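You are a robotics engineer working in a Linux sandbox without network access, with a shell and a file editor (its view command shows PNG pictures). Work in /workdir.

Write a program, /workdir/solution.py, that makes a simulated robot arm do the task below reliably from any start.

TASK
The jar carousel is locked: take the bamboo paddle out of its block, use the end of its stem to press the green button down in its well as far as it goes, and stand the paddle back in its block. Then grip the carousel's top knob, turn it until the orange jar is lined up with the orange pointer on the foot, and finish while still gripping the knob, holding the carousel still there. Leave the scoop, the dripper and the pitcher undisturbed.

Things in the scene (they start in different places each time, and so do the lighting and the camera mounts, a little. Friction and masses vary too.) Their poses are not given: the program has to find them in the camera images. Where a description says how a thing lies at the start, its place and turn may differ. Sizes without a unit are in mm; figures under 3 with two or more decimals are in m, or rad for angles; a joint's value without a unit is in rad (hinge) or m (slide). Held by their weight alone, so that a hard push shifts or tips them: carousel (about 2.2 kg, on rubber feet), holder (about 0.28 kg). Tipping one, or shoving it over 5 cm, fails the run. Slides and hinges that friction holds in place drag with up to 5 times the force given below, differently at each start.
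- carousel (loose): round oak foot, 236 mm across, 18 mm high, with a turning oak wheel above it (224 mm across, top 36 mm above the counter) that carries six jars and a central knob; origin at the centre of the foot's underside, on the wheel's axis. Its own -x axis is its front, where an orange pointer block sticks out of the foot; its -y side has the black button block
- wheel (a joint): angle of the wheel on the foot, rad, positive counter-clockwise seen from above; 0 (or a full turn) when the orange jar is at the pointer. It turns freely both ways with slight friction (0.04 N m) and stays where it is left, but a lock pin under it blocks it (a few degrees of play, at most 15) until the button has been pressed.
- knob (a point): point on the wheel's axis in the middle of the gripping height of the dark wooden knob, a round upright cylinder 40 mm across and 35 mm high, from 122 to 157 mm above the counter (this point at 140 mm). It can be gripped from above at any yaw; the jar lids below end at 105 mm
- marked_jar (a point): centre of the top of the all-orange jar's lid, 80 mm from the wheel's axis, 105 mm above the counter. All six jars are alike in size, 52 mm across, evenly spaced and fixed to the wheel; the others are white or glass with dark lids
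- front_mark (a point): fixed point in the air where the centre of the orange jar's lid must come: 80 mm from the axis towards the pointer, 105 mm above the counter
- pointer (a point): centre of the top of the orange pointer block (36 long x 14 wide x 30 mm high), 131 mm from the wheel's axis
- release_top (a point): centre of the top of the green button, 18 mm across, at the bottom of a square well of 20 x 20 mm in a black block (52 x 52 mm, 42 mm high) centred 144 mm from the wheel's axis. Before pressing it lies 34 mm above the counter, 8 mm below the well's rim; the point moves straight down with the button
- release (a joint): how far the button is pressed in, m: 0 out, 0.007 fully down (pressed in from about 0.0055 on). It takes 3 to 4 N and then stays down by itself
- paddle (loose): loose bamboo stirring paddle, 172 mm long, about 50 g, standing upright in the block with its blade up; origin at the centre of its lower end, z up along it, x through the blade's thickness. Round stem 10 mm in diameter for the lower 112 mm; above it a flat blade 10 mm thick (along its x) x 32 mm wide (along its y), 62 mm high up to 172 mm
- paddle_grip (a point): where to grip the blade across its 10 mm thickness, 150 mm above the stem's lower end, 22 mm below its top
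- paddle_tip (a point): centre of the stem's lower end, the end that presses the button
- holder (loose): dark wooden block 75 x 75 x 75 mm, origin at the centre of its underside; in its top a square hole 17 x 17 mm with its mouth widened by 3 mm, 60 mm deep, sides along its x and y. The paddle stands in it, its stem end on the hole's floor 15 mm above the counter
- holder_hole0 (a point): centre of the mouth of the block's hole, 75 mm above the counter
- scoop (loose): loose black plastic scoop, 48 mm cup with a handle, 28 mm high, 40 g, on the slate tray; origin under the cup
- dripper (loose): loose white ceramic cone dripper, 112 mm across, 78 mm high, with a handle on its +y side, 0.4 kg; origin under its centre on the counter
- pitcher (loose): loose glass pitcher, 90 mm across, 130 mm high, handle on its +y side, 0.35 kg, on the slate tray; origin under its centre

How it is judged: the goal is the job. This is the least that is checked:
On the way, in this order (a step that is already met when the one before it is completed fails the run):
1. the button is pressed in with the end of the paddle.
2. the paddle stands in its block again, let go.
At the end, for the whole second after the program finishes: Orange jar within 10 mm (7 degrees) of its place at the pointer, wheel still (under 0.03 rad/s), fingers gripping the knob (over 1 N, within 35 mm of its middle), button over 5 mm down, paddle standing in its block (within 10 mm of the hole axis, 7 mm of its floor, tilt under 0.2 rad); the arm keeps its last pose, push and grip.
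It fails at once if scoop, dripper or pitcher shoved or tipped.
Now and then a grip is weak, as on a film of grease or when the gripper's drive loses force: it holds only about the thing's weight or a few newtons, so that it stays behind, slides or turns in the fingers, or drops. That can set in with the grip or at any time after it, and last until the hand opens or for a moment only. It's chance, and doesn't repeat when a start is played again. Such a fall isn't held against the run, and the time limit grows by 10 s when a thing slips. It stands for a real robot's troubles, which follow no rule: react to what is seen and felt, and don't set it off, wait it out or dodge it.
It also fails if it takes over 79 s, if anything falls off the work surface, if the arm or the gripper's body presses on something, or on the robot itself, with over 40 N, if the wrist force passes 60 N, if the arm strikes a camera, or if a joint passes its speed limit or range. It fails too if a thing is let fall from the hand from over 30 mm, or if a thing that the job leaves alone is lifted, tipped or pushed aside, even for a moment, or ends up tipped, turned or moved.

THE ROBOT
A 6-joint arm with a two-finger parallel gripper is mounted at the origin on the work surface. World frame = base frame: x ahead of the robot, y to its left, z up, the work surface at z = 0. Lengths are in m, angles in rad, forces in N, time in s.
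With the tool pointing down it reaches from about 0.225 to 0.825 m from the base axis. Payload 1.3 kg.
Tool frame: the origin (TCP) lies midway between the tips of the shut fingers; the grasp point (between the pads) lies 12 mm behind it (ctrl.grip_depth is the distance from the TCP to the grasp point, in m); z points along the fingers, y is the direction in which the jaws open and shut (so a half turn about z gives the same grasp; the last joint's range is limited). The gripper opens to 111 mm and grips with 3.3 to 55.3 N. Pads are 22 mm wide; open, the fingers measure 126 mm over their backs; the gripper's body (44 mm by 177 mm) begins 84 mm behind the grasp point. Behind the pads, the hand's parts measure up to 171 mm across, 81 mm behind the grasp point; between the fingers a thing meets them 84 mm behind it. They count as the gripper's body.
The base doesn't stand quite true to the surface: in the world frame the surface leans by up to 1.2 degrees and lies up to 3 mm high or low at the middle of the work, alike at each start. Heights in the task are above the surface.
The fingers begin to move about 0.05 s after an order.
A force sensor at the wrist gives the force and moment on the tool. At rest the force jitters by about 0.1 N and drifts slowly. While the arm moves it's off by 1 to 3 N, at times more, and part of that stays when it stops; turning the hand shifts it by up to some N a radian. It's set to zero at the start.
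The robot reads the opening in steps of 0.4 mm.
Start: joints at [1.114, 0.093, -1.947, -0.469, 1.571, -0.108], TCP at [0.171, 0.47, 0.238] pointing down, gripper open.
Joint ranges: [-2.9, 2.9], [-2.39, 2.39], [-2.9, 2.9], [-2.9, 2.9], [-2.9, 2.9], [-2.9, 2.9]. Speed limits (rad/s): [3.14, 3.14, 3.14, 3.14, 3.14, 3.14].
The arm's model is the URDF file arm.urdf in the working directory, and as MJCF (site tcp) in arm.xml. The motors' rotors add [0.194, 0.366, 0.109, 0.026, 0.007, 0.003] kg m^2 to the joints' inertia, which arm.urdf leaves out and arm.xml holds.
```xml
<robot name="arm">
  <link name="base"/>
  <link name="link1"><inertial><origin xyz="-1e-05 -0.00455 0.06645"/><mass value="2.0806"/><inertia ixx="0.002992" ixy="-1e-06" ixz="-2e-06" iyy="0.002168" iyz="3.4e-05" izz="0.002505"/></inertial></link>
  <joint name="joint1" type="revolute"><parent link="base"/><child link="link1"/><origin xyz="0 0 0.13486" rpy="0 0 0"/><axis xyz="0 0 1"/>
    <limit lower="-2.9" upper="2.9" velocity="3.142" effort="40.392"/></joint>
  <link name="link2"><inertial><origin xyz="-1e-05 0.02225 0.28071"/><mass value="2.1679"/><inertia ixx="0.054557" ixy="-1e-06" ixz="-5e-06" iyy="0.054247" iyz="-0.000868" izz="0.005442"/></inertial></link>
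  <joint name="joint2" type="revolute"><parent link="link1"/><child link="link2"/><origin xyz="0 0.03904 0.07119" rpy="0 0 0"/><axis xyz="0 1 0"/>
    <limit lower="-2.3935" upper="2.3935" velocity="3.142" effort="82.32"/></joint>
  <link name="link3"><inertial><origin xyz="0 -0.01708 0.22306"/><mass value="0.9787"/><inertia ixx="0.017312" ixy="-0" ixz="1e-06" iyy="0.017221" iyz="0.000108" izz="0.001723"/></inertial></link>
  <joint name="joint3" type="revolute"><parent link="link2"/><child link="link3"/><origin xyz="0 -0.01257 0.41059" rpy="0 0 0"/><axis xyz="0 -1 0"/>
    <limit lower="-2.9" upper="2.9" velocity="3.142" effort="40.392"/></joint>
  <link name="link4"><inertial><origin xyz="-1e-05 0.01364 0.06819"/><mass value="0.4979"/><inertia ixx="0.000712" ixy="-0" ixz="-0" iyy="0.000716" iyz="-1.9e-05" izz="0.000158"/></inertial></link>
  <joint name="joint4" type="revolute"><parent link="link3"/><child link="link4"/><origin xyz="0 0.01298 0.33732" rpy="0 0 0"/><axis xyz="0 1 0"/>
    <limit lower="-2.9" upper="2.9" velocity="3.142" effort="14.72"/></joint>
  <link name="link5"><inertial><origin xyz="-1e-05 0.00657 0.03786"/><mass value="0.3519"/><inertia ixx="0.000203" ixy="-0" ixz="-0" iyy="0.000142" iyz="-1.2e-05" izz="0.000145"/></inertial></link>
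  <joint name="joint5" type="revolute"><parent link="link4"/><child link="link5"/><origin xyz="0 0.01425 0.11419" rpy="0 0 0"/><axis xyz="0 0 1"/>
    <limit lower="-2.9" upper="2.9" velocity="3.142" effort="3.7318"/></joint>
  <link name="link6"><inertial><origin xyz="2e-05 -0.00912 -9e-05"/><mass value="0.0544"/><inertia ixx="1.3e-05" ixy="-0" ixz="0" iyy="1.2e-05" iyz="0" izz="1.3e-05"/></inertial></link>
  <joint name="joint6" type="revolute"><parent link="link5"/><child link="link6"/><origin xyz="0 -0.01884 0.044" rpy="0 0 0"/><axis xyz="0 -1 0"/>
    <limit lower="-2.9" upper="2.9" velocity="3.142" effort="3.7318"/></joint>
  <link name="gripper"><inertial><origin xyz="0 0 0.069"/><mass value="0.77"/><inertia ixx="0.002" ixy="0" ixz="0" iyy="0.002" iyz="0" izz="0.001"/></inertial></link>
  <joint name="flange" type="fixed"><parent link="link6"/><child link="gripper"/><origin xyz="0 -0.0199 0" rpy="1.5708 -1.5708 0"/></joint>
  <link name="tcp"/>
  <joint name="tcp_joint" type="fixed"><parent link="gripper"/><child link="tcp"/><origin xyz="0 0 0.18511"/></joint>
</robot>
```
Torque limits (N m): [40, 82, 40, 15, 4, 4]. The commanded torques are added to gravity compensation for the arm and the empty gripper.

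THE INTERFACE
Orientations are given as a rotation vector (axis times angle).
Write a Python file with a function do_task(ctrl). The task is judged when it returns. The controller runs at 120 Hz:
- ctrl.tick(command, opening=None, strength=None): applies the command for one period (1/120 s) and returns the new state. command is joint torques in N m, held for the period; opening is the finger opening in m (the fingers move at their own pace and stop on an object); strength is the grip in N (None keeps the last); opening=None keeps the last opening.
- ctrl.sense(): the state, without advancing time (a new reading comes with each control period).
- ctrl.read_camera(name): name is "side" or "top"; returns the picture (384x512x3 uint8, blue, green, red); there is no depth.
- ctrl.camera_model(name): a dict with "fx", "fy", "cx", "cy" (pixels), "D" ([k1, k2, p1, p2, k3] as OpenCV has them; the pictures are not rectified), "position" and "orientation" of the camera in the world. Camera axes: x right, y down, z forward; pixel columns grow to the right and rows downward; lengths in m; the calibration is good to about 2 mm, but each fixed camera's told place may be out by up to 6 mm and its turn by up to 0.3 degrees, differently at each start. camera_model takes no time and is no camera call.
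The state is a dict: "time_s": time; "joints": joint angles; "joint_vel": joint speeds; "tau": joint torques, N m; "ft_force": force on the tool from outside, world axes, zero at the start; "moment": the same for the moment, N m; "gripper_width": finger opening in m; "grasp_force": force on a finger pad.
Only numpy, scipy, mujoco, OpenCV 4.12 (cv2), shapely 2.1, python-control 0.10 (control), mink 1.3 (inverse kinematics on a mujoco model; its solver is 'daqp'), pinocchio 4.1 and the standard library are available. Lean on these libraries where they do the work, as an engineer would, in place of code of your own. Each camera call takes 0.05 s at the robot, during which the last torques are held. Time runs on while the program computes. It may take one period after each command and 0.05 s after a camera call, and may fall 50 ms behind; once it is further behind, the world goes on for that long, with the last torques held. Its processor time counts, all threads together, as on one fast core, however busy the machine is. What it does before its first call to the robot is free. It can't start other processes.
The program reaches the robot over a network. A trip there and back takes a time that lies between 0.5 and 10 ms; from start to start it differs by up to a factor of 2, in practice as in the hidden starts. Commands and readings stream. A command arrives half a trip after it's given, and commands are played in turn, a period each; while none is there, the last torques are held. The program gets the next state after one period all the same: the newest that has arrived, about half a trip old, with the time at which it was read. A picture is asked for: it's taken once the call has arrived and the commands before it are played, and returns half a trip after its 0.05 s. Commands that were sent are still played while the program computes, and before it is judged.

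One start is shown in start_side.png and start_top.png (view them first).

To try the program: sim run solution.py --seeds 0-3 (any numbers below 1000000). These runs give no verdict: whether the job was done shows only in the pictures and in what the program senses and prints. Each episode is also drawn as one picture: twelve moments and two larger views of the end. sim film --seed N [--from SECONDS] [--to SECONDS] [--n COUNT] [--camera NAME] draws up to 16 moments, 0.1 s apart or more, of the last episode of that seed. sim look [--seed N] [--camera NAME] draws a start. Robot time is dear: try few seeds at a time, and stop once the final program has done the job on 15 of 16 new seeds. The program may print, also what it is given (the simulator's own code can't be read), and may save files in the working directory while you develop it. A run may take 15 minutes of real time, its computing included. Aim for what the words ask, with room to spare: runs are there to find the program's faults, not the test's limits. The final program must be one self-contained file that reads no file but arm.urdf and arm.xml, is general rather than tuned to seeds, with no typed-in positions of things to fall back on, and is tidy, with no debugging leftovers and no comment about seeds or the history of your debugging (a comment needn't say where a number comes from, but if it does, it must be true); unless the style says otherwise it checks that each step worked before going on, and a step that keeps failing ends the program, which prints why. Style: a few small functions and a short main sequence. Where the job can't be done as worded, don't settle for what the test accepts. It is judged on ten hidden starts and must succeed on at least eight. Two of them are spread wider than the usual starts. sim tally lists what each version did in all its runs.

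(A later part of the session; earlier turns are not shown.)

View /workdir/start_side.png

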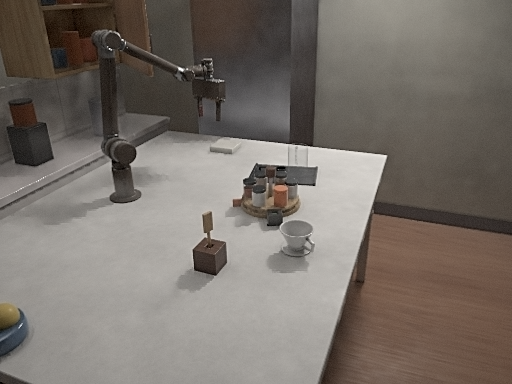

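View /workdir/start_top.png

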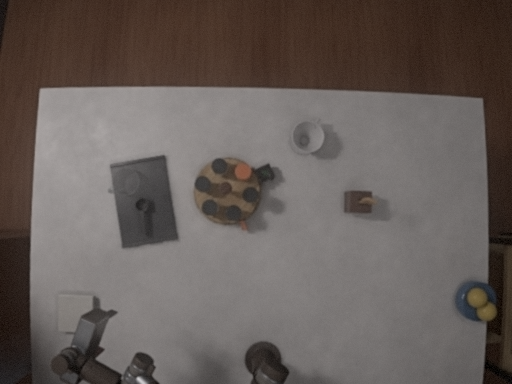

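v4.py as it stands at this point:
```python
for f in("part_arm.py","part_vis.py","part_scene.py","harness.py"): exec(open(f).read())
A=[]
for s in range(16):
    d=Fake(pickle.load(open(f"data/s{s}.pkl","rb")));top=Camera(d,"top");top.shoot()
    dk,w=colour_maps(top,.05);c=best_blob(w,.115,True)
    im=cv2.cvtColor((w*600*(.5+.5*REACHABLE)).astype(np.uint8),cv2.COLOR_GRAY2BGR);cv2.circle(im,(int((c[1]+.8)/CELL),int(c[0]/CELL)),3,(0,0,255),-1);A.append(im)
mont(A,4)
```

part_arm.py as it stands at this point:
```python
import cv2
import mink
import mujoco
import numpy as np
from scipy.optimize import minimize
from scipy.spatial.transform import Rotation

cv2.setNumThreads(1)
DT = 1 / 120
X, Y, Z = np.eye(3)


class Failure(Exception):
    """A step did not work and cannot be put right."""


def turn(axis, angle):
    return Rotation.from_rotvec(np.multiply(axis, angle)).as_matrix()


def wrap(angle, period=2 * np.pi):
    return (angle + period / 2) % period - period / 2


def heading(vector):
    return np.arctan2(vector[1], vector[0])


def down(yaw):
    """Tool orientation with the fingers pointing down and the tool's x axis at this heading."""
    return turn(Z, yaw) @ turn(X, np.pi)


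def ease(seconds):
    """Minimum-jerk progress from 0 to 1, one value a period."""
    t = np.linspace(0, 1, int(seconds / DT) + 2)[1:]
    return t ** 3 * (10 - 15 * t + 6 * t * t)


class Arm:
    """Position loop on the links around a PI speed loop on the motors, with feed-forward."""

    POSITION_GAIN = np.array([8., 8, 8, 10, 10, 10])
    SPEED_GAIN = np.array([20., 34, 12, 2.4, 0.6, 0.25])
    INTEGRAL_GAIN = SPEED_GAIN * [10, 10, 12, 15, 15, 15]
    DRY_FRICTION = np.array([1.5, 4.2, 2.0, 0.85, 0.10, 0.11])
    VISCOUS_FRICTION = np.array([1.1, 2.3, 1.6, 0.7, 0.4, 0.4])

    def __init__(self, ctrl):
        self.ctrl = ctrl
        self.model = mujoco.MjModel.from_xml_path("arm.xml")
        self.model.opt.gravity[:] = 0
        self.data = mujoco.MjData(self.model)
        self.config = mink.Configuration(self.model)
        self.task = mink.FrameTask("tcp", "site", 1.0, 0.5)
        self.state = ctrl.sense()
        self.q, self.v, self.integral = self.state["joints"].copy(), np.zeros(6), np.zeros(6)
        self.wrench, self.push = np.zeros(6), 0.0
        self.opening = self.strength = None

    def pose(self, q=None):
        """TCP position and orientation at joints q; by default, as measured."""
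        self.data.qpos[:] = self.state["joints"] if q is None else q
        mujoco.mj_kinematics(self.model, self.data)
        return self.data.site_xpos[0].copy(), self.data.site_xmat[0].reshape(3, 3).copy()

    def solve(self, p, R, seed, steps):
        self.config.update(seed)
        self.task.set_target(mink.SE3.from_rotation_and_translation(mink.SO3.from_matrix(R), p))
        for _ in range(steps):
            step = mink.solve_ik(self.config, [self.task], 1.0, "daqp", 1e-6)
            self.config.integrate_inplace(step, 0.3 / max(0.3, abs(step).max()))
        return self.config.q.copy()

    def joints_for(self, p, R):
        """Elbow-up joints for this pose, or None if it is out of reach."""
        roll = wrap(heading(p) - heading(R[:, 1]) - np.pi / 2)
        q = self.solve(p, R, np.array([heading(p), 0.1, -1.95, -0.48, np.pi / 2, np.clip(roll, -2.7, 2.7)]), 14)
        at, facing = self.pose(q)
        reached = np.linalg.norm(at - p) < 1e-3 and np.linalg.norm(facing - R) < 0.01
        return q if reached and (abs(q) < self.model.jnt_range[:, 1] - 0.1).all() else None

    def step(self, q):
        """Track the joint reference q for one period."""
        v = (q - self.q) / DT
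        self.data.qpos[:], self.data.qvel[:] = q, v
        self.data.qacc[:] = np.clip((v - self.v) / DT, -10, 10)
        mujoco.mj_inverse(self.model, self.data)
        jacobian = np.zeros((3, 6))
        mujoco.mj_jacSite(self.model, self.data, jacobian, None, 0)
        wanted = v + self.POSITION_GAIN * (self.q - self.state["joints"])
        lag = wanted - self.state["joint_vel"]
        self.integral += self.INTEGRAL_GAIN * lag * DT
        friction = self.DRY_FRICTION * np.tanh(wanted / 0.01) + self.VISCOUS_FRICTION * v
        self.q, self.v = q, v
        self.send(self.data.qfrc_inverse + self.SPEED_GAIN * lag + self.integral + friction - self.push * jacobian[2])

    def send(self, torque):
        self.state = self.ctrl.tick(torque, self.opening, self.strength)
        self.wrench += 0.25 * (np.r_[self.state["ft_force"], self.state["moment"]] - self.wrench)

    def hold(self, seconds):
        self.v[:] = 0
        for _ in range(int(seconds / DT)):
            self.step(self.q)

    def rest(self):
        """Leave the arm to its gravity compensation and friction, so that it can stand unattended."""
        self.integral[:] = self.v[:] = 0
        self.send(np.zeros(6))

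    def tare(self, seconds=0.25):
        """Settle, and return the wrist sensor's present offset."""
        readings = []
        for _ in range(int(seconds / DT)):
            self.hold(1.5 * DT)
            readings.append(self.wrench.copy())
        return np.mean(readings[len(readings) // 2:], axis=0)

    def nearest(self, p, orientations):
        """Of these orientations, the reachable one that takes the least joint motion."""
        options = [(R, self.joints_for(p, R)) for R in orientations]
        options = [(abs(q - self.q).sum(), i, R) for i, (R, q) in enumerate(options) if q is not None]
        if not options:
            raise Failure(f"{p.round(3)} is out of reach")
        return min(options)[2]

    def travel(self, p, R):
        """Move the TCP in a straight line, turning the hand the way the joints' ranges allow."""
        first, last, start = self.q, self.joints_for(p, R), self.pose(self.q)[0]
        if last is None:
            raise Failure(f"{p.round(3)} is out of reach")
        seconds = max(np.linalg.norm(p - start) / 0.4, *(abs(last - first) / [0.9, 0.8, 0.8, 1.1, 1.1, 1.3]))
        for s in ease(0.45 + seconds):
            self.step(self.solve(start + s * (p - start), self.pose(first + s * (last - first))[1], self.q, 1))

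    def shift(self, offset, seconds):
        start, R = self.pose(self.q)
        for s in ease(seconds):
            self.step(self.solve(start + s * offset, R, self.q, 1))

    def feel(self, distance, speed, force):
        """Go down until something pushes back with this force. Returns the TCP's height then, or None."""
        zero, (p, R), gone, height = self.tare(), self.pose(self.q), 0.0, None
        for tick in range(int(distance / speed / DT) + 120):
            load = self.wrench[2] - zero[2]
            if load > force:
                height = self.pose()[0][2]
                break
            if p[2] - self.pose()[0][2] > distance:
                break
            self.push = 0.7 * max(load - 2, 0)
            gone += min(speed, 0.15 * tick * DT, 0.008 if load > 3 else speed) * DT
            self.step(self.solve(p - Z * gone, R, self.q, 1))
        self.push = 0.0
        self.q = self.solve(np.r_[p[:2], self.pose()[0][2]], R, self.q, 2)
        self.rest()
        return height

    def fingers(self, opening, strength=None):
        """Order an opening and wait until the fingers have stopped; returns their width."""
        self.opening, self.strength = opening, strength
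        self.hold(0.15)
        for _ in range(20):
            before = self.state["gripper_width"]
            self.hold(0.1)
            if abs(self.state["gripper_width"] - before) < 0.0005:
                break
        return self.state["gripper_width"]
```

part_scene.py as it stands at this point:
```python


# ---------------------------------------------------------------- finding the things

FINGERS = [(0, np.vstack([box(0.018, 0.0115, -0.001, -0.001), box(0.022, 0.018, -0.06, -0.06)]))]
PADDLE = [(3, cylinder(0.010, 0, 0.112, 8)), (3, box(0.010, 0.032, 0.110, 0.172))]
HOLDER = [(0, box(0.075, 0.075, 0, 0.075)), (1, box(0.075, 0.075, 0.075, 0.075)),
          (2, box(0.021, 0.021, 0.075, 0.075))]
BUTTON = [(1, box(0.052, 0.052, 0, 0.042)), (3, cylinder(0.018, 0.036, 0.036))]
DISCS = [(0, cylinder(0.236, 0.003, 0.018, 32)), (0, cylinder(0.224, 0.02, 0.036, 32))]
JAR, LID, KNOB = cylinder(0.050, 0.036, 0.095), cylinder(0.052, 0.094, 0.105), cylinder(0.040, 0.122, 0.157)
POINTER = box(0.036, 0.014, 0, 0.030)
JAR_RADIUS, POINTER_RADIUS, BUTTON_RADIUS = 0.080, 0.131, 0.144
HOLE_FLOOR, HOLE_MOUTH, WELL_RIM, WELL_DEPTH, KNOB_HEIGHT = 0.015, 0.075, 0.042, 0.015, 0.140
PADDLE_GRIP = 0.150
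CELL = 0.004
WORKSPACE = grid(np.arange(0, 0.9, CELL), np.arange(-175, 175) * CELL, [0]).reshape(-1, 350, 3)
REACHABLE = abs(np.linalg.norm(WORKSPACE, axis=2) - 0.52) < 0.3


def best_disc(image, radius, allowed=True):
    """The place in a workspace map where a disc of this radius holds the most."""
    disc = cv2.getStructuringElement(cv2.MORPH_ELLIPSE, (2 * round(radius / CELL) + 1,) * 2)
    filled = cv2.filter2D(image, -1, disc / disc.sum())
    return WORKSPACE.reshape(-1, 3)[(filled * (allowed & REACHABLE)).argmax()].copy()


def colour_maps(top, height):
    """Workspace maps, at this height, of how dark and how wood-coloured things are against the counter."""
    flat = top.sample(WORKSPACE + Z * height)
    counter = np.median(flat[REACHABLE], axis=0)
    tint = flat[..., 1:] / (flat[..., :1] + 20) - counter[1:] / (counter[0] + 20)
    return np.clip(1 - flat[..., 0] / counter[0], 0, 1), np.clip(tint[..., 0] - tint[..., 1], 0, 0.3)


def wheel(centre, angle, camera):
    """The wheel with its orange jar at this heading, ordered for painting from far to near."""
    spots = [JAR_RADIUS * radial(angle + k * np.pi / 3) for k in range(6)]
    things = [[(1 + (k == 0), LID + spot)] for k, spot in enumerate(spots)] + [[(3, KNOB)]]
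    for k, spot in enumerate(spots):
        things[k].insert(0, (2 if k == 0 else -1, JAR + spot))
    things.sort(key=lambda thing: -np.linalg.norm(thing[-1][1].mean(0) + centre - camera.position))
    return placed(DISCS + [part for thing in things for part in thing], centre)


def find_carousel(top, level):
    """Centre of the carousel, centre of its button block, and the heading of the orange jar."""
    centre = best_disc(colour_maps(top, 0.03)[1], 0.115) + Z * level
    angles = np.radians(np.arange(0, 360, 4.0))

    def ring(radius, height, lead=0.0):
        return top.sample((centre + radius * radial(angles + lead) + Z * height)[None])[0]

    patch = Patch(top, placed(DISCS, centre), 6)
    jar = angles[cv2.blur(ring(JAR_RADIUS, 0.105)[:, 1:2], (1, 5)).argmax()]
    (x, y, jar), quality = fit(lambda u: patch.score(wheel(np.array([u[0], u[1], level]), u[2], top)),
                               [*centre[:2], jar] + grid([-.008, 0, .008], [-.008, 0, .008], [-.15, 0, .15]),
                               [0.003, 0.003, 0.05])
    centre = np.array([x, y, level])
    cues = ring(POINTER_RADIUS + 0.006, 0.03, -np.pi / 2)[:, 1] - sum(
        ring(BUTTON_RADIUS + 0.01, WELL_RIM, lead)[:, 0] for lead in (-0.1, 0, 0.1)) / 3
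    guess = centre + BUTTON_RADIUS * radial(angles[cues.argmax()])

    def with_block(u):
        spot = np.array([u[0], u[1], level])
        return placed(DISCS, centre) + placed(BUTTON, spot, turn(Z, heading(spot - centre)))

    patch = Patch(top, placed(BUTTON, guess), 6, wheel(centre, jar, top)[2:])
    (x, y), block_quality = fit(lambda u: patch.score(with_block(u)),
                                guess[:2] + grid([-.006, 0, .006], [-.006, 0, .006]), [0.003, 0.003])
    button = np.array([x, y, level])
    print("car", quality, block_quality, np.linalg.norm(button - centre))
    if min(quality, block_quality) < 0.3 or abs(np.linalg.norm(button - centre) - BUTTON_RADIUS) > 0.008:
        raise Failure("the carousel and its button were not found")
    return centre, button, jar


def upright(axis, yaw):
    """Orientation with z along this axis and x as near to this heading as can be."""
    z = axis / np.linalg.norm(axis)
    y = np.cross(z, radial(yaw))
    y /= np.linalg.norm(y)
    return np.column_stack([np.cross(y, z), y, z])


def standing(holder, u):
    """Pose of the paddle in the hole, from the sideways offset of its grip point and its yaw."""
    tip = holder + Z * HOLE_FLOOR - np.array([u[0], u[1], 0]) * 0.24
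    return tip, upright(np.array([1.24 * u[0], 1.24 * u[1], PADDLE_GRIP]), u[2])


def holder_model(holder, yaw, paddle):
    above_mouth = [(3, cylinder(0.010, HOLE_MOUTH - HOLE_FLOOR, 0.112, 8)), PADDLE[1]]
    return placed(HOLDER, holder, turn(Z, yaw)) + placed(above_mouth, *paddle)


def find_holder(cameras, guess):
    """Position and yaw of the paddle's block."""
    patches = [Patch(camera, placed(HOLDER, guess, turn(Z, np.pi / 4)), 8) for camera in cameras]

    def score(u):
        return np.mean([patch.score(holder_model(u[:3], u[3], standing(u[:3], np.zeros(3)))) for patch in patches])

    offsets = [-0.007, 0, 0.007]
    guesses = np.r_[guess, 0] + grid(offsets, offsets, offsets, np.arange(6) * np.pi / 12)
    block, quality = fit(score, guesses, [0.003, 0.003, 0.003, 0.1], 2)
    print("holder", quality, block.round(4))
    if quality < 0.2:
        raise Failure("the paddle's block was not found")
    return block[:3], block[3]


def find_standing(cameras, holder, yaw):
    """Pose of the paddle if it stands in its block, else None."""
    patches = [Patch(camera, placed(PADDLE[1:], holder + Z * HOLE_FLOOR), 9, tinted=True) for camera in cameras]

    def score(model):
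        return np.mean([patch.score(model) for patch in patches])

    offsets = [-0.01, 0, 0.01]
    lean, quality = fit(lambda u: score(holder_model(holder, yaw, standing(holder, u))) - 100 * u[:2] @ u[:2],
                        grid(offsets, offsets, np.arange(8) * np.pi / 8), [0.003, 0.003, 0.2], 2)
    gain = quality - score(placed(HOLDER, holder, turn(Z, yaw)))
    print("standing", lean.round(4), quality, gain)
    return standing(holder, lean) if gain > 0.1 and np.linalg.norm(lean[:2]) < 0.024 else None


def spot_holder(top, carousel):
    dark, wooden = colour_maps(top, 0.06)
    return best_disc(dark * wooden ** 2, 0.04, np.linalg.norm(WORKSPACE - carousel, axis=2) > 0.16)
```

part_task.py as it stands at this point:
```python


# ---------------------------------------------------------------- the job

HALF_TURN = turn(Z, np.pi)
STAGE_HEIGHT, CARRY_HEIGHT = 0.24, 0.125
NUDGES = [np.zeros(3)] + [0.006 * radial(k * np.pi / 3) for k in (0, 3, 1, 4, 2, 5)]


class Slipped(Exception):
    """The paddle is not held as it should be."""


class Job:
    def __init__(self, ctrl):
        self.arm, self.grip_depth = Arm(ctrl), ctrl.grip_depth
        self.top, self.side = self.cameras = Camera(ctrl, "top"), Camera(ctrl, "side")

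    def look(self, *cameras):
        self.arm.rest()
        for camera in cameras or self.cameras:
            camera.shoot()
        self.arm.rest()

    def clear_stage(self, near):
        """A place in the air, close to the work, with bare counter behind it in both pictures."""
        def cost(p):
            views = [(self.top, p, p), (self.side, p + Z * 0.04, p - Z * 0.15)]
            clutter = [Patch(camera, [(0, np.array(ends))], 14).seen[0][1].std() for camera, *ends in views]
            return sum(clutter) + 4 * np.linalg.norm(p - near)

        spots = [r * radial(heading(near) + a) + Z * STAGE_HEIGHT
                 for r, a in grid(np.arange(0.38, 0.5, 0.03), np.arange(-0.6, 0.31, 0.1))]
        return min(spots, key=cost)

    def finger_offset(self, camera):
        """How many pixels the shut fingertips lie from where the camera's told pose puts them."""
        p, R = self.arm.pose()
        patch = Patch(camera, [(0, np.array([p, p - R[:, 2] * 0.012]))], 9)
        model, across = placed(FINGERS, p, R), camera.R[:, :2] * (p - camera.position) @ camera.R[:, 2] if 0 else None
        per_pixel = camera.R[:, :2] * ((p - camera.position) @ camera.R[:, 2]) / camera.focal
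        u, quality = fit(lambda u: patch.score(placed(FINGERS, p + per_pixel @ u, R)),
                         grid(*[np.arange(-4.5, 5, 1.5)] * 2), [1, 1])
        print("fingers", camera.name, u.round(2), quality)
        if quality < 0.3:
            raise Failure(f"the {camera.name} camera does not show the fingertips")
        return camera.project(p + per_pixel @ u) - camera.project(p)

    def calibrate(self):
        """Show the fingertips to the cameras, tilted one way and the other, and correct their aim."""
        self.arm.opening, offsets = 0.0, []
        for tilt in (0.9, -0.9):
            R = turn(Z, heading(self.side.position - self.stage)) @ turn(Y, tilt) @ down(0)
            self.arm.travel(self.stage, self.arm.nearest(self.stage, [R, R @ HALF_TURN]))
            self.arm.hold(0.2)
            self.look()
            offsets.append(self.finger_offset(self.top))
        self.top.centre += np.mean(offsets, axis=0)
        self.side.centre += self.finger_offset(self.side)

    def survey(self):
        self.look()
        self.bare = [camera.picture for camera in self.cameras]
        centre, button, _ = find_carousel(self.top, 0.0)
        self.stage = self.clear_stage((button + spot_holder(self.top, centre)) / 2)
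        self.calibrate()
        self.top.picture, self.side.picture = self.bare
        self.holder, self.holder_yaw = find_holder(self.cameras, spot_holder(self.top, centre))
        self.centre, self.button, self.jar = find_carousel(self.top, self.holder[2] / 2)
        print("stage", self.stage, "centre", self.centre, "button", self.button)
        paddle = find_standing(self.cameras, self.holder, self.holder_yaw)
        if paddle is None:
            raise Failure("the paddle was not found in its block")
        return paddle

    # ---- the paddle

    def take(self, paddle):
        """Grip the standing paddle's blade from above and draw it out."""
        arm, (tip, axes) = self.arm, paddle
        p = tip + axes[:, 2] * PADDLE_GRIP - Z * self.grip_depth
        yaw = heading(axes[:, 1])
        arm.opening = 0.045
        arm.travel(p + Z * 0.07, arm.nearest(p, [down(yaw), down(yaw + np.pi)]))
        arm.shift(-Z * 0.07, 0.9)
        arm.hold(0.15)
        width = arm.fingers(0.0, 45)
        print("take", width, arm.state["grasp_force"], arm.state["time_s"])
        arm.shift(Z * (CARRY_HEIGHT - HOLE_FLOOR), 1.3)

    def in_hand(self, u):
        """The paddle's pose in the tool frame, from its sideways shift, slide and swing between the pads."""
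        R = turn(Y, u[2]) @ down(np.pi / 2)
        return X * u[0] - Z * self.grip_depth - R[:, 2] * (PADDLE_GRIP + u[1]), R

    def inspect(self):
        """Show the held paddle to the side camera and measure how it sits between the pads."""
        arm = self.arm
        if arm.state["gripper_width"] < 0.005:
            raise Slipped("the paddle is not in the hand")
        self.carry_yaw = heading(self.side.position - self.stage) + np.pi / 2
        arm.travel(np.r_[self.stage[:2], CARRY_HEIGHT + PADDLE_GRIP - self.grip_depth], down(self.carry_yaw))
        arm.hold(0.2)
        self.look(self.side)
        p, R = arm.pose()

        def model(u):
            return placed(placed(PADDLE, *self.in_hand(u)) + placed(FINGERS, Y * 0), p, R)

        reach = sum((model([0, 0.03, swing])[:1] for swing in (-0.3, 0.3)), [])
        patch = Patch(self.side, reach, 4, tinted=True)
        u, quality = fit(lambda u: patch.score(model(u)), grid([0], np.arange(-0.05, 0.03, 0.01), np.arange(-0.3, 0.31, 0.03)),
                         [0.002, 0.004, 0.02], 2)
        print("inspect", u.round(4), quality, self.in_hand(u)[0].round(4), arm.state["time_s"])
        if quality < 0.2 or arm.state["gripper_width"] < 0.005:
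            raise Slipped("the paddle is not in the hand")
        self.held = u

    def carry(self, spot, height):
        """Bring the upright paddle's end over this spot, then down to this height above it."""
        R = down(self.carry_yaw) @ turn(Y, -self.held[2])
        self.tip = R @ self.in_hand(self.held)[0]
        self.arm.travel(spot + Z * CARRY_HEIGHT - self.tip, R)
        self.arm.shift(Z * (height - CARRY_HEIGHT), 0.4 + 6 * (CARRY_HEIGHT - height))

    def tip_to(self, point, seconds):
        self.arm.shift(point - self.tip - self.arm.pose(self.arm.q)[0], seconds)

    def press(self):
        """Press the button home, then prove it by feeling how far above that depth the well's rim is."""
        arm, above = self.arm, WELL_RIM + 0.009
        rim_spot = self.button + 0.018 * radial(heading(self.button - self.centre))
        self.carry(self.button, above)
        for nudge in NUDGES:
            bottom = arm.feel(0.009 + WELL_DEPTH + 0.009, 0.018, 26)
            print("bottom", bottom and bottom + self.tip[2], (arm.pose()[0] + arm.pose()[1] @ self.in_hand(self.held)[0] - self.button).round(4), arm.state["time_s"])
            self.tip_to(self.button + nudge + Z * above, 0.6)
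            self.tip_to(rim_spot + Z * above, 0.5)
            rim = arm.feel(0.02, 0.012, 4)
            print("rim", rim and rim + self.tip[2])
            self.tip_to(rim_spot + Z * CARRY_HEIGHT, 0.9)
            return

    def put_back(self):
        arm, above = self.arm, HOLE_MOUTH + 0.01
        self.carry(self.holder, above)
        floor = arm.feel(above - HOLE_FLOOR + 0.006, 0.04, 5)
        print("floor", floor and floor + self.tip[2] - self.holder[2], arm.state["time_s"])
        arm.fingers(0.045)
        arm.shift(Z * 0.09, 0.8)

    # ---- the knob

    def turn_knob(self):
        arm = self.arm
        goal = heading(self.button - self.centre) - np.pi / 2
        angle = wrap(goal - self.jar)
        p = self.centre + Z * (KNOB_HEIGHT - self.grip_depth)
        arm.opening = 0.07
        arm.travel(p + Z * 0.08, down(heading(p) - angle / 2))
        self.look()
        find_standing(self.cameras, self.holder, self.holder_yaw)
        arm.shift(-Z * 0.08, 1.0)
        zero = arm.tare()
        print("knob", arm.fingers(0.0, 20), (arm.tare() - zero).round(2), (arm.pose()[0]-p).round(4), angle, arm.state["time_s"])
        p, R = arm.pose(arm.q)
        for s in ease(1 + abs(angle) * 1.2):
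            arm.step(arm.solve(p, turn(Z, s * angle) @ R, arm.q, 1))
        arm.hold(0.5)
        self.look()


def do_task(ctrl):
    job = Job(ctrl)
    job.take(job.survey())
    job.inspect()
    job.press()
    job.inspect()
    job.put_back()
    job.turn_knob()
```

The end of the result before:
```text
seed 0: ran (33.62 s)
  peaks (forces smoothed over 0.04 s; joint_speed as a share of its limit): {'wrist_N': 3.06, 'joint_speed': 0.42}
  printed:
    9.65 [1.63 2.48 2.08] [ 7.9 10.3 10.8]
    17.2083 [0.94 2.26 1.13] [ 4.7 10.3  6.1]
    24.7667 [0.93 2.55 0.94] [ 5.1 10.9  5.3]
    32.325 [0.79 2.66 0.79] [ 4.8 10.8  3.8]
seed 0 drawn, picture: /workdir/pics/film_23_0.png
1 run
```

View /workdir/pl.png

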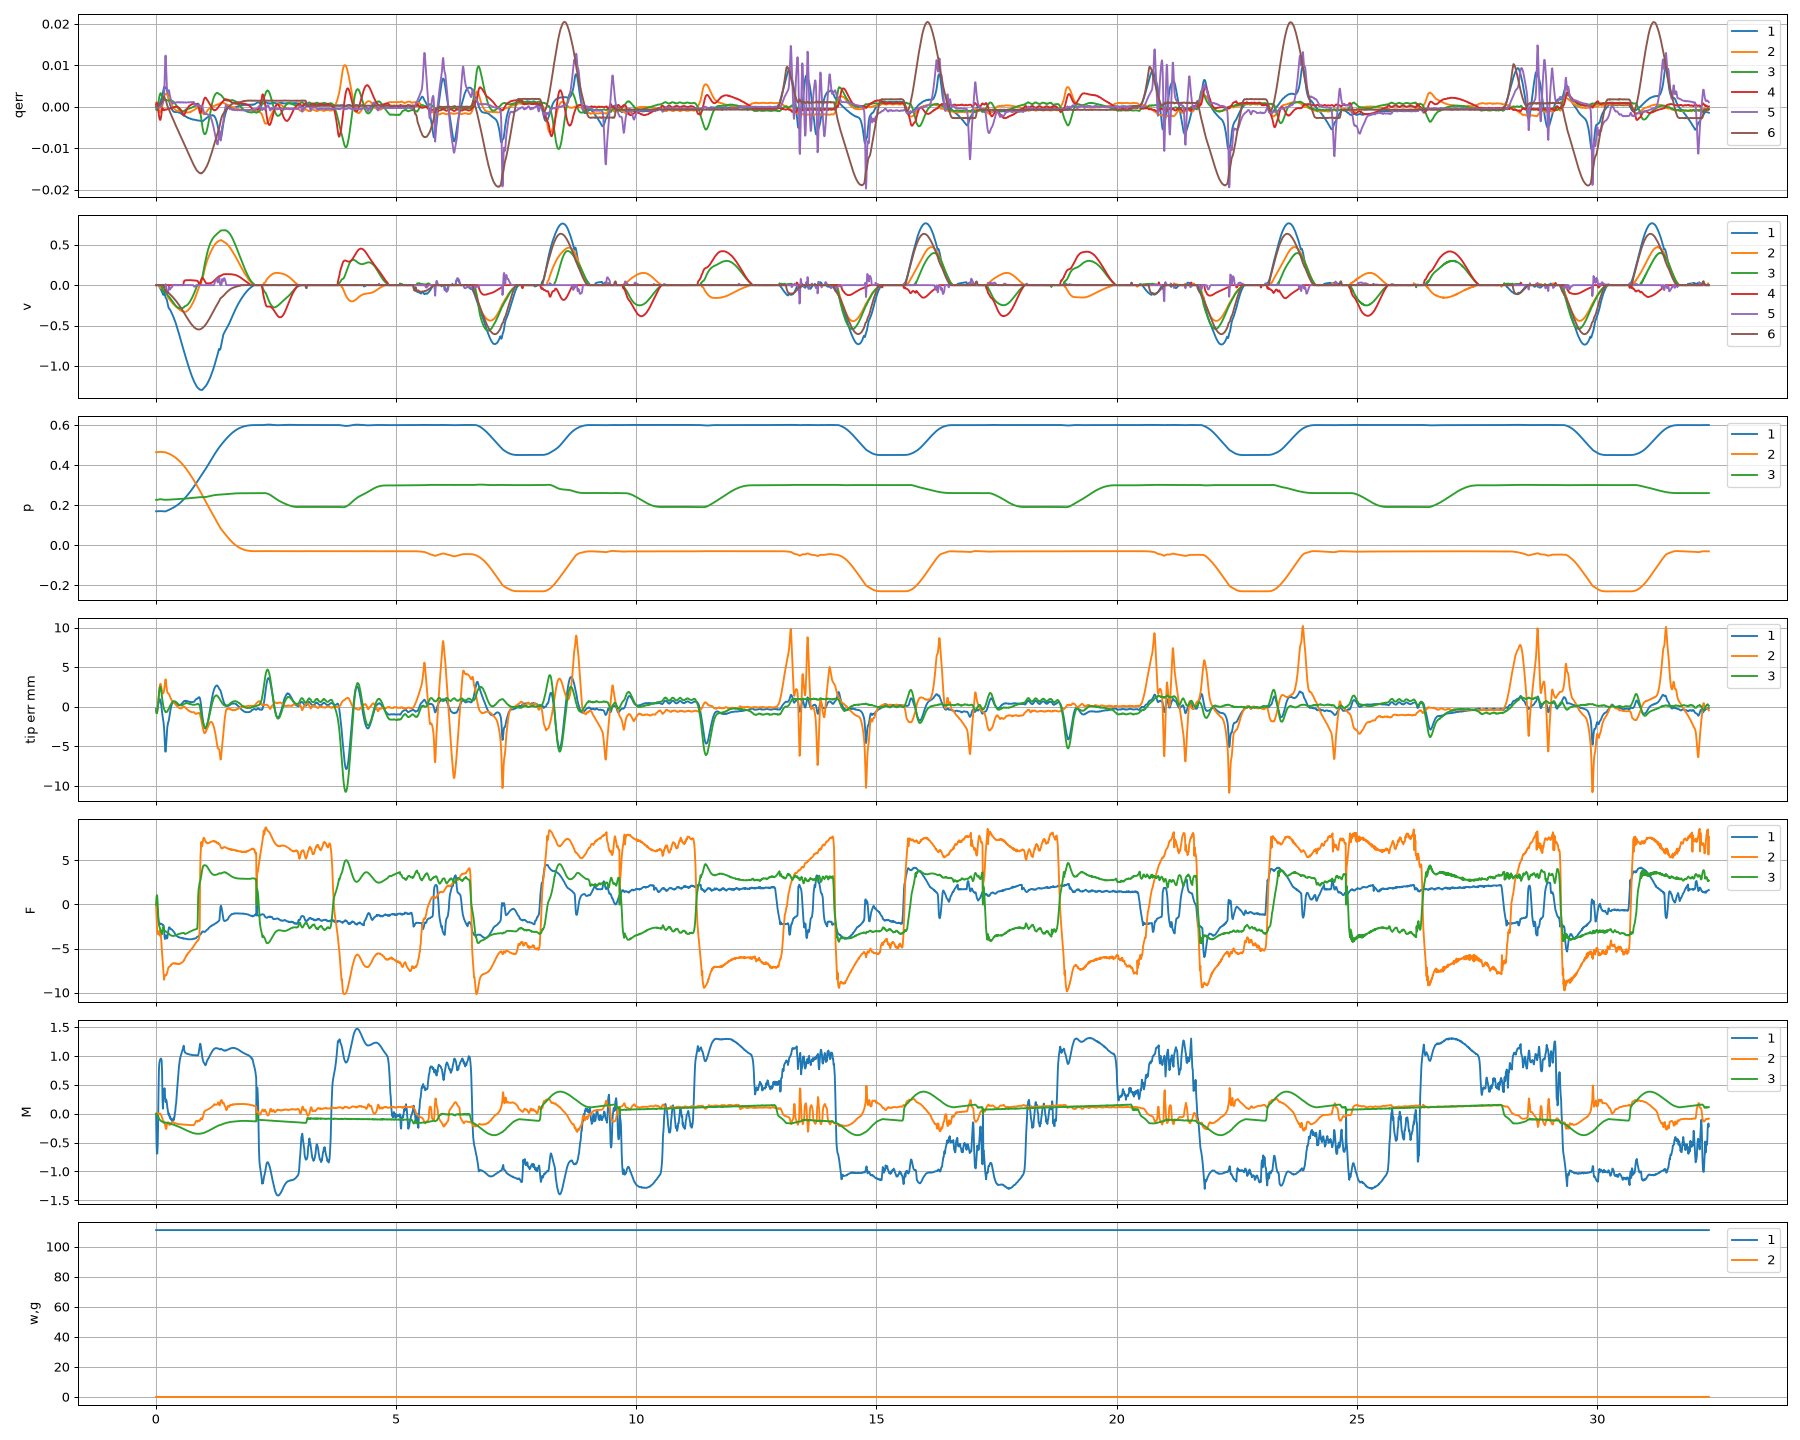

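```bash
cd /workdir; python - <<'E'
s=open("part_arm.py").read()
a=s.index("    POSITION_GAIN");b=s.index("    VISCOUS")
s=s[:a]+'''    POSITION_GAIN = np.array([5., 10, 10, 12, 6, 10])
    SPEED_GAIN = np.array([32., 62, 23, 3.6, 0.8, 0.25])
    INTEGRAL_GAIN = SPEED_GAIN * [6, 7, 8, 10, 10, 15]
    DRY_FRICTION = np.array([1.4, 5.2, 2.4, 0.95, 0.10, 0.11])
'''+s[b:]
s=s.replace('''        self.wrench, self.push = np.zeros(6), 0.0
''','''        self.wrench, self.push, self.driven = np.zeros(6), 0.0, np.ones(6)
''')
s=s.replace("self.integral += self.INTEGRAL_GAIN * lag * DT","self.integral += self.INTEGRAL_GAIN * lag * self.driven * DT").replace("self.ctrl.tick(torque,","self.ctrl.tick(torque * self.driven,")
s=s.replace('''    def tare(self''','''    def settle(self):
        """Hold until a point well beyond the fingertips has stayed within a millimetre of its place."""
        calm = 0
        for _ in range(int(1.0 / DT)):
            self.step(self.q)
            (p, R), (wanted, facing) = self.pose(), self.pose(self.q)
            calm = calm + 1 if np.linalg.norm((p - wanted + 0.14 * (R - facing)[:, 2])[:2]) < 0.0012 else 0
            if calm > 0.15 / DT:
                break

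    def tare(self''')
s=s.replace("        for s in ease(0.45 + seconds):","        self.integral[:] = 0\n        for s in ease(0.5 + seconds):")
s=s.replace("""        start, R = self.pose(self.q)
        for s in ease(seconds):""","""        start, R = self.pose(self.q)
        self.integral[:] = 0
        for s in ease(seconds):""")
s=s.replace("self.hold(1.5 * DT)","self.step(self.q)").replace("0.7 * max(load - 2, 0)","0.85 * max(load - 2, 0)")
s=s.replace("    def fingers(self",'''    def twist(self, angle, seconds, limit):
        """Turn the last joint alone, anticlockwise from above. False if the moment passes the limit."""
        zero, start = self.tare(0.1), self.q
        for s in ease(seconds):
            self.step(start - np.eye(6)[5] * s * angle)
            if abs(self.wrench[5] - zero[5]) > limit:
                self.q = self.state["joints"].copy()
                self.rest()
                return False
        self.hold(0.3)
        return True

    def outline(self):
        """The hand, wrist and forearm as a rough model, for masking them out of pictures."""
        p, R = self.pose()
        joints, cube = self.data.xpos[3:8], box(0.09, 0.09, -0.045, 0.045)
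        links = [(0, np.vstack([a + cube, b + cube])) for a, b in zip(joints, joints[1:])]
        return links + placed([(0, box(0.05, 0.18, -0.18, -0.09)), (0, box(0.024, 0.06, -0.09, 0))], p, R)

    def fingers(self''')
open("part_arm.py","w").write(s)

s=open("part_scene.py").read()
s=s.replace('''def upright(''','''def find_wheel(cameras, centre, hidden_by):
    """Heading of the orange jar, from whatever the arm leaves in sight."""
    patches = [Patch(camera, wheel(centre, 0.0, camera), 3, hidden_by, tinted=True) for camera in cameras]
    (jar,), quality = fit(lambda u: np.mean([patch.score(wheel(centre, u[0], patch.camera)) for patch in patches]),
                          grid(np.radians(np.arange(0, 360, 7.5))), [0.04], 3)
    print("wheel", quality, [round(patch.score(wheel(centre, jar, patch.camera)),2) for patch in patches])
    if quality < 0.12:
        raise Failure("the wheel cannot be made out")
    return jar


def upright(''').replace('''    print("car", quality, block_quality, np.linalg.norm(button - centre))\n''',"").replace("min(quality, block_quality) < 0.3","min(quality, block_quality) < 0.2")
open("part_scene.py","w").write(s)

s=open("part_task.py").read()
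s=s.replace('''        model, across = placed(FINGERS, p, R), camera.R[:, :2] * (p - camera.position) @ camera.R[:, 2] if 0 else None\n''','')
s=s.replace("self.holder[2] / 2","self.holder[2]")
s=s[:s.index("    # ---- the paddle")]+'''    # ---- the paddle

    def take(self, paddle):
        """Grip the standing paddle's blade from above and draw it out."""
        arm, (tip, axes) = self.arm, paddle
        yaw = heading(axes[:, 1])
        lean = (tip + axes[:, 2] * PADDLE_GRIP - self.holder) @ radial(yaw)  # the pads right any lean across the blade
        p = self.holder + lean * radial(yaw) + Z * (HOLE_FLOOR + PADDLE_GRIP - self.grip_depth)
        arm.opening = 0.06
        arm.travel(p + Z * 0.07, arm.nearest(p, [down(yaw), down(yaw + np.pi)]))
        arm.shift(-Z * 0.07, 0.9)
        arm.settle()
        arm.fingers(0.0, 45)
        print("take", arm.state["gripper_width"], arm.state["grasp_force"], arm.state["time_s"])
        self.check_held()
        arm.shift(Z * (CARRY_HEIGHT - HOLE_FLOOR), 1.6)

    def check_held(self):
        if self.arm.state["gripper_width"] < 0.005:
            raise Dropped

    def in_hand(self, u):
        """The paddle's pose in the tool frame, from its sideways shift, slide and swing between the pads."""
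        R = turn(Y, u[2]) @ down(np.pi / 2)
        return X * u[0] - Z * self.grip_depth - R[:, 2] * (PADDLE_GRIP + u[1]), R

    def inspect(self):
        """Show the held paddle to the side camera and measure how it sits between the pads."""
        arm = self.arm
        self.check_held()
        self.carry_yaw = heading(self.side.position - self.stage) + np.pi / 2
        arm.travel(np.r_[self.stage[:2], CARRY_HEIGHT + PADDLE_GRIP - self.grip_depth], down(self.carry_yaw))
        arm.settle()
        self.look(self.side)
        self.check_held()
        p, R = arm.pose()

        def model(u):
            return placed(placed(PADDLE, *self.in_hand(u)) + FINGERS, p, R)

        reach = sum((model([0, 0.03, swing])[:1] for swing in (-0.3, 0.3)), [])
        patch = Patch(self.side, reach, 4, tinted=True)
        u, quality = fit(lambda u: patch.score(model(u)), grid([0], np.arange(-0.05, 0.035, 0.01), np.arange(-0.3, 0.31, 0.03)),
                         [0.002, 0.004, 0.02], 2)
        print("inspect", u.round(4), quality, self.in_hand(u)[0].round(4), arm.state["grasp_force"], arm.state["time_s"])
        if quality < 0.2:
            raise Failure("the held paddle cannot be made out")
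        self.held = u

    def carry(self, spot, height):
        """Bring the upright paddle's end over this spot, then down to this height above it."""
        R = down(self.carry_yaw) @ turn(Y, -self.held[2])
        self.tip = R @ self.in_hand(self.held)[0]
        self.arm.travel(spot + Z * CARRY_HEIGHT - self.tip, R)
        self.check_held()
        self.tip_to(spot + Z * height, 0.5 + 6 * (CARRY_HEIGHT - height))

    def tip_to(self, point, seconds):
        self.arm.shift(point - self.tip - self.arm.pose(self.arm.q)[0], seconds)

    def probe(self, spot, start, end, speed, force):
        """Lower the paddle's end at this spot from one height to another; returns where it met resistance."""
        if np.linalg.norm(self.arm.pose(self.arm.q)[0] + self.tip - spot - Z * start) > 0.001:
            self.tip_to(spot + Z * start, 0.8)
        self.arm.settle()
        self.check_held()
        height = self.arm.feel(start - end, speed, force)
        print("probe", height and round(height + self.tip[2] - spot[2], 4), (self.arm.pose()[0] + self.arm.pose()[1] @ self.in_hand(self.held)[0] - spot).round(4), self.arm.state["grasp_force"], self.arm.state["time_s"])
        self.check_held()
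        return None if height is None else height + self.tip[2] - spot[2]

    def press(self):
        """Press the button home and prove it by feeling for the well's rim. False if the paddle slips."""
        above, depth = WELL_RIM + 0.009, None
        rim_spot = self.button + 0.018 * radial(heading(self.button - self.centre))
        self.carry(self.button, above)
        for nudge in NUDGES:
            spot = self.button + nudge
            bottom = self.probe(spot, above, WELL_RIM - WELL_DEPTH - 0.009, 0.018, 24)
            self.tip_to(spot + Z * above, 0.7)
            if bottom is None:
                break
            spot = rim_spot
            rim = self.probe(spot, above, WELL_RIM - 0.009, 0.012, 6)
            if rim is None or rim - bottom > WELL_DEPTH - 0.001:
                depth = None if rim is None else rim - bottom
                break
            self.tip_to(spot + Z * above, 0.6)
        else:
            raise Failure("the button would not go down")
        self.tip_to(spot + Z * CARRY_HEIGHT, 1.0)
        return depth is not None and depth < WELL_DEPTH + 0.004

    def put_back(self):
        """Lower the paddle to the floor of its hole and let go."""
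        above = HOLE_MOUTH + 0.01
        self.carry(self.holder, above)
        for nudge in NUDGES:
            floor = self.probe(self.holder + nudge, above, HOLE_FLOOR - 0.006, 0.04, 7)
            if floor is None or floor < HOLE_FLOOR + 0.012:
                self.arm.fingers(0.06)
                self.arm.shift(Z * 0.09, 0.9)
                return
            self.tip_to(self.holder + nudge + Z * above, 0.8)
        raise Failure("the paddle would not go into its block")

    def find_paddle(self):
        self.arm.opening = 0.07
        self.arm.travel(self.centre + Z * 0.23, down(heading(self.centre) - self.to_turn() / 2))
        self.look()
        paddle = find_standing(self.cameras, self.holder, self.holder_yaw)
        if paddle is None:
            raise Failure("the paddle is not in its block")
        return paddle

    def unlock(self, paddle):
        pressed = False
        for _ in range(4):
            try:
                self.take(paddle)
                self.inspect()
                if not pressed and self.held[1] < 0.012:
                    pressed = self.press()
                    self.inspect()
                self.put_back()
            except Dropped:
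                print("DROPPED", self.arm.state["time_s"])
                self.arm.shift(Z * (0.27 - self.arm.pose()[0][2]), 0.8)
            paddle = self.find_paddle()
            if pressed:
                return
        raise Failure("the paddle keeps slipping")

    # ---- the knob

    def to_turn(self):
        return wrap(heading(self.button - self.centre) - np.pi / 2 - self.jar)

    def align(self):
        """Grip the knob and turn it until the cameras show the orange jar at the pointer."""
        arm = self.arm
        p = self.centre + Z * (KNOB_HEIGHT - self.grip_depth)
        for _ in range(5):
            angle = self.to_turn()
            arm.driven = np.ones(6)
            arm.travel(p, down(heading(p) - angle / 2))
            arm.settle()
            arm.rest()
            arm.driven = np.eye(6)[5]  # the other joints yield, so that the carousel is not pushed about
            width = arm.fingers(0.0, 25)
            if abs(width - 0.040) > 0.004:
                raise Failure("the fingers missed the knob")
            print("knob", (arm.pose()[0] - p).round(4), angle, arm.state["time_s"])
            if not arm.twist(angle, 0.8 + 1.1 * abs(angle), 0.6):
                raise Failure("the wheel is still locked")
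            self.look()
            self.jar = find_wheel(self.cameras, self.centre, arm.outline())
            arm.rest()
            print("left", np.degrees(self.to_turn()), arm.state["grasp_force"], arm.state["time_s"])
            if abs(self.to_turn()) < 0.04 and arm.state["grasp_force"] > 12:
                return
            arm.fingers(0.06)
        raise Failure("the knob keeps slipping")


def do_task(ctrl):
    job = Job(ctrl)
    job.unlock(job.survey())
    job.align()
    print("DONE")
'''
s=s.replace('''class Slipped(Exception):
    """The paddle is not held as it should be."""''','''class Dropped(Exception):
    """The paddle is no longer in the hand."""''')
open("part_task.py","w").write(s)
E
cat part_arm.py part_vis.py part_scene.py part_task.py dbg.py > dev.py; sim run dev.py --seeds 2-7
```

```text
seed 2: ran (40.23 s, 1.22 s of it while the program computed)
  peaks (forces smoothed over 0.04 s; joint_speed as a share of its limit): {'wrist_N': 25.97, 'joint_speed': 0.61}
  printed:
    fingers top [-0.07 -1.92] 0.9476389916622133
    fingers top [-0.21 -1.79] 0.9160581402383751
    fingers side [1.19 0.5 ] 0.8601303467544594
    holder 0.6172765223629235 [ 0.6379 -0.2729  0.0051  1.3897]
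    stage [ 0.40859483 -0.16324908  0.24      ] centre [0.61070114 0.05968447 0.0050541 ] button [ 0.58983472 -0.08045689  0.0050541 ]
    standing [3.0000e-04 1.7000e-03 2.9662e+00] 0.5549868500689199 0.34308196493131626
    take 0.009639 44.9926632642746 10.8667
    inspect [0.0021 0.0013 0.0127] 0.8649024504568301 [0.0041 0.     0.1397] 44.99251663684845 15.0333
    probe 0.0247 [ 0.0033 -0.001   0.0247] 45.11935651302338 19.4917
    probe 0.0404 [ 0.002  -0.0006  0.0404] 44.99807059764862 22.6083
    inspect [0.0022 0.0013 0.0123] 0.8654387652266378 [0.004  0.     0.1398] 44.99416887760162 24.95
    probe 0.0145 [ 0.0022 -0.0013  0.0145] 44.998764395713806 29.775
    standing [0.0022 0.0024 2.1626] 0.5257531965349125 0.23825886612871894
    knob [-0.0005  0.0001  0.0001] -1.8888167323789524 35.2333
    wheel 0.5581715167258088 [0.75, 0.37]
    left -0.10943226931190193 24.968241155147552 38.9333
    DONE
    log 5063
seed 3: ran (39.66 s, 1.25 s of it while the program computed)
  peaks (forces smoothed over 0.04 s; joint_speed as a share of its limit): {'wrist_N': 25.09, 'joint_speed': 0.57}
  printed:
    fingers top [ 1.39 -0.24] 0.9399357207229324
    fingers top [ 1.31 -0.12] 0.9634276638856494
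    fingers side [1.54 1.7 ] 0.8749800847585333
    holder 0.6115639990870396 [ 0.6262 -0.3471  0.0056  0.3358]
    stage [ 0.43363249 -0.18128117  0.24      ] centre [0.56756733 0.1313102  0.00559912] button [ 0.58494326 -0.0092667   0.00559912]
    standing [ 0.0004 -0.0006  0.3349] 0.7403709281193411 0.4933315151949996
    take 0.009639 44.98722553253174 10.8583
    inspect [-0.0011  0.0005 -0.0009] 0.8503394382586147 [-0.0013  0.      0.139 ] 44.989038705825806 14.5583
    probe 0.0243 [ 0.0034 -0.0006  0.0243] 45.072598457336426 19.6833
    probe 0.0399 [ 0.002  -0.0003  0.04  ] 45.00624060630798 22.7833
    inspect [-0.0011  0.0002 -0.0023] 0.859763903134531 [-0.0015  0.      0.1387] 44.999383091926575 25.1167
    probe 0.0157 [ 0.003  -0.0016  0.0158] 45.009124875068665 29.9167
    standing [ 2.7000e-03 -1.0000e-04  1.9938e+00] 0.7738461565025089 0.5326540169164741
    knob [0.0001 0.0005 0.0004] -0.9716835271972357 35.65
    wheel 0.47142188425268405 [0.61, 0.33]
    left -1.026681967703983 24.981302618980408 38.3583
    DONE
    log 8093
seed 4: ran (39.44 s, 1.2 s of it while the program computed)
  peaks (forces smoothed over 0.04 s; joint_speed as a share of its limit): {'wrist_N': 25.43, 'joint_speed': 0.57}
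  printed:
    fingers top [-0.51  1.69] 0.9166277296275651
    fingers top [-0.65  1.81] 0.8802521051391918
    fingers side [-1.61 -0.26] 0.855569330762015
    holder 0.5381958204451686 [ 0.5373 -0.2967  0.0038  0.627 ]
    stage [ 0.41517971 -0.22028574  0.24      ] centre [0.56619146 0.12093097 0.00381685] button [ 0.53204465 -0.01491344  0.00381685]
    standing [-2.000e-04  2.000e-03  5.555e-01] 0.8484293995874531 0.562200962012668
    take 0.009639 44.991790652275085 11.025
    inspect [ 0.0006 -0.002   0.0167] 0.8522872581994697 [0.003  0.     0.1365] 5.132418572902679 14.6417
    probe 0.0281 [ 0.0024 -0.0005  0.0281] 45.117777585983276 19.5667
    probe 0.0438 [0.0021 0.0002 0.0438] 45.01035690307617 22.3667
    inspect [ 0.0009 -0.0003  0.048 ] 0.8462549147208587 [0.0081 0.     0.138 ] 44.999974966049194 24.7
    probe 0.0173 [ 0.0024 -0.0016  0.0173] 45.01761317253113 29.0
    standing [ 2.5000e-03 -3.0000e-04  2.0697e+00] 0.8314767459934088 0.4813687104352656
    knob [-0.002   0.0023 -0.0004] -1.8973837223963947 34.4583
    wheel 0.5156476560461992 [0.61, 0.42]
    left -0.6855735300283278 24.915696680545807 38.1417
    DONE
    log 4689
seed 5: ran (40.63 s, 1.22 s of it while the program computed)
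  peaks (forces smoothed over 0.04 s; joint_speed as a share of its limit): {'wrist_N': 24.86, 'joint_speed': 0.64}
  printed:
    fingers top [-0.65  0.62] 0.9171864899794596
    fingers top [-0.86  0.67] 0.8048018356726665
    fingers side [-1.12 -0.66] 0.835148633045626
    holder 0.6311638844016874 [ 0.5038 -0.356   0.005   0.849 ]
    stage [ 0.37062861 -0.28902323  0.24      ] centre [0.63660104 0.06457461 0.00504182] button [ 0.5666445  -0.0578977   0.00504182]
    standing [9.0000e-04 1.5000e-03 2.3906e+00] 0.8108585613013677 0.5107168487990164
    take 0.009639 44.99662756919861 11.4417
    inspect [ 0.0013 -0.0013  0.0065] 0.7820807294334329 [0.0023 0.     0.1372] 44.99663293361664 16.15
    probe 0.026 [ 0.0035 -0.0011  0.026 ] 45.11779010295868 21.2
    probe 0.0416 [ 0.0017 -0.0005  0.0416] 45.00532329082489 24.15
    inspect [ 0.0009 -0.0013  0.0101] 0.7843700257298443 [0.0024 0.     0.1372] 44.99669373035431 26.65
    probe 0.0169 [ 0.0011 -0.0015  0.0169] 45.0198233127594 30.9583
    standing [3.0000e-04 6.0000e-04 2.1543e+00] 0.8270707953319927 0.5362413410708537
    knob [-0.0003  0.0031 -0.    ] -0.8964862343507338 36.7
    wheel 0.4592420688540912 [0.48, 0.44]
    left 1.9121183428707782 24.86876212991774 39.3333
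    DONE
    log 3581
seed 6: ran (41.61 s, 1.22 s of it while the program computed)
  peaks (forces smoothed over 0.04 s; joint_speed as a share of its limit): {'wrist_N': 24.52, 'joint_speed': 0.6}
  printed:
    fingers top [0.96 0.18] 0.9026949246013956
    fingers top [1.23 0.25] 0.9665542101125488
    fingers side [1.43 0.03] 0.8931165526831453
    holder 0.7823597079533499 [ 0.5316 -0.2436  0.0042  0.5464]
    stage [ 0.35299825 -0.20854793  0.24      ] centre [0.50230239 0.15704582 0.00422636] button [0.46655185 0.01831489 0.00422636]
    standing [-0.0006 -0.001   0.2179] 0.7199238964027318 0.5319587477914982
    take 0.009639 45.000468492507935 11.325
    inspect [ 0.0013 -0.0003  0.0076] 0.8768869974909321 [0.0024 0.     0.1382] 44.99983549118042 15.3333
    probe 0.0255 [ 0.0025 -0.0008  0.0255] 45.05250871181488 20.2417
    probe 0.0411 [ 0.0021 -0.0004  0.0411] 45.0094074010849 23.225
    inspect [ 0.0016 -0.001   0.0063] 0.8821767309006779 [0.0026 0.     0.1375] 44.99985694885254 25.625
    probe 0.0165 [ 0.0022 -0.0015  0.0166] 45.02353012561798 30.175
    standing [1.0000e-03 1.0000e-03 2.0528e+00] 0.7046152970142581 0.4705813775366256
    knob [ 0.0007 -0.0005  0.0004] -2.586622581422608 35.8417
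    wheel 0.5063773751323242 [0.67, 0.34]
    left 0.0481134523316586 25.032230615615845 40.3083
    DONE
    log 749
seed 7: ran (4.67 s, 0.14 s of it while the program computed)
  peaks (forces smoothed over 0.04 s; joint_speed as a share of its limit): {'wrist_N': 3.05, 'joint_speed': 0.56}
  printed:
    fingers top [0.8  0.24] 0.9257901710247445
    Traceback (most recent call last):
      File "/workdir/dev.py", line 703, in do_task
        try: _do(ctrl)
             ~~~^^^^^^
      File "/workdir/dev.py", line 684, in do_task
        job.unlock(job.survey())
                   ~~~~~~~~~~^^
      File "/workdir/dev.py", line 507, in survey
        self.calibrate()
        ~~~~~~~~~~~~~~^^
      File "/workdir/dev.py", line 495, in calibrate
        self.arm.travel(self.stage, self.arm.nearest(self.stage, [R, R @ HALF_TURN]))
                                    ~~~~~~~~~~~~~~~~^^^^^^^^^^^^^^^^^^^^^^^^^^^^^^^^
      File "/workdir/dev.py", line 135, in nearest
        raise Failure(f"{p.round(3)} is out of reach")
    program.Failure: [ 0.33  -0.188  0.24 ] is out of reach
    
    log 421
seed 2 drawn, picture: /workdir/pics/film_29_2.png
seed 3 drawn, picture: /workdir/pics/film_29_3.png
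seed 4 drawn, picture: /workdir/pics/film_29_4.png
seed 5 drawn, picture: /workdir/pics/film_29_5.png
seed 6 drawn, picture: /workdir/pics/film_29_6.png
seed 7 drawn, picture: /workdir/pics/film_29_7.png
6 run
```

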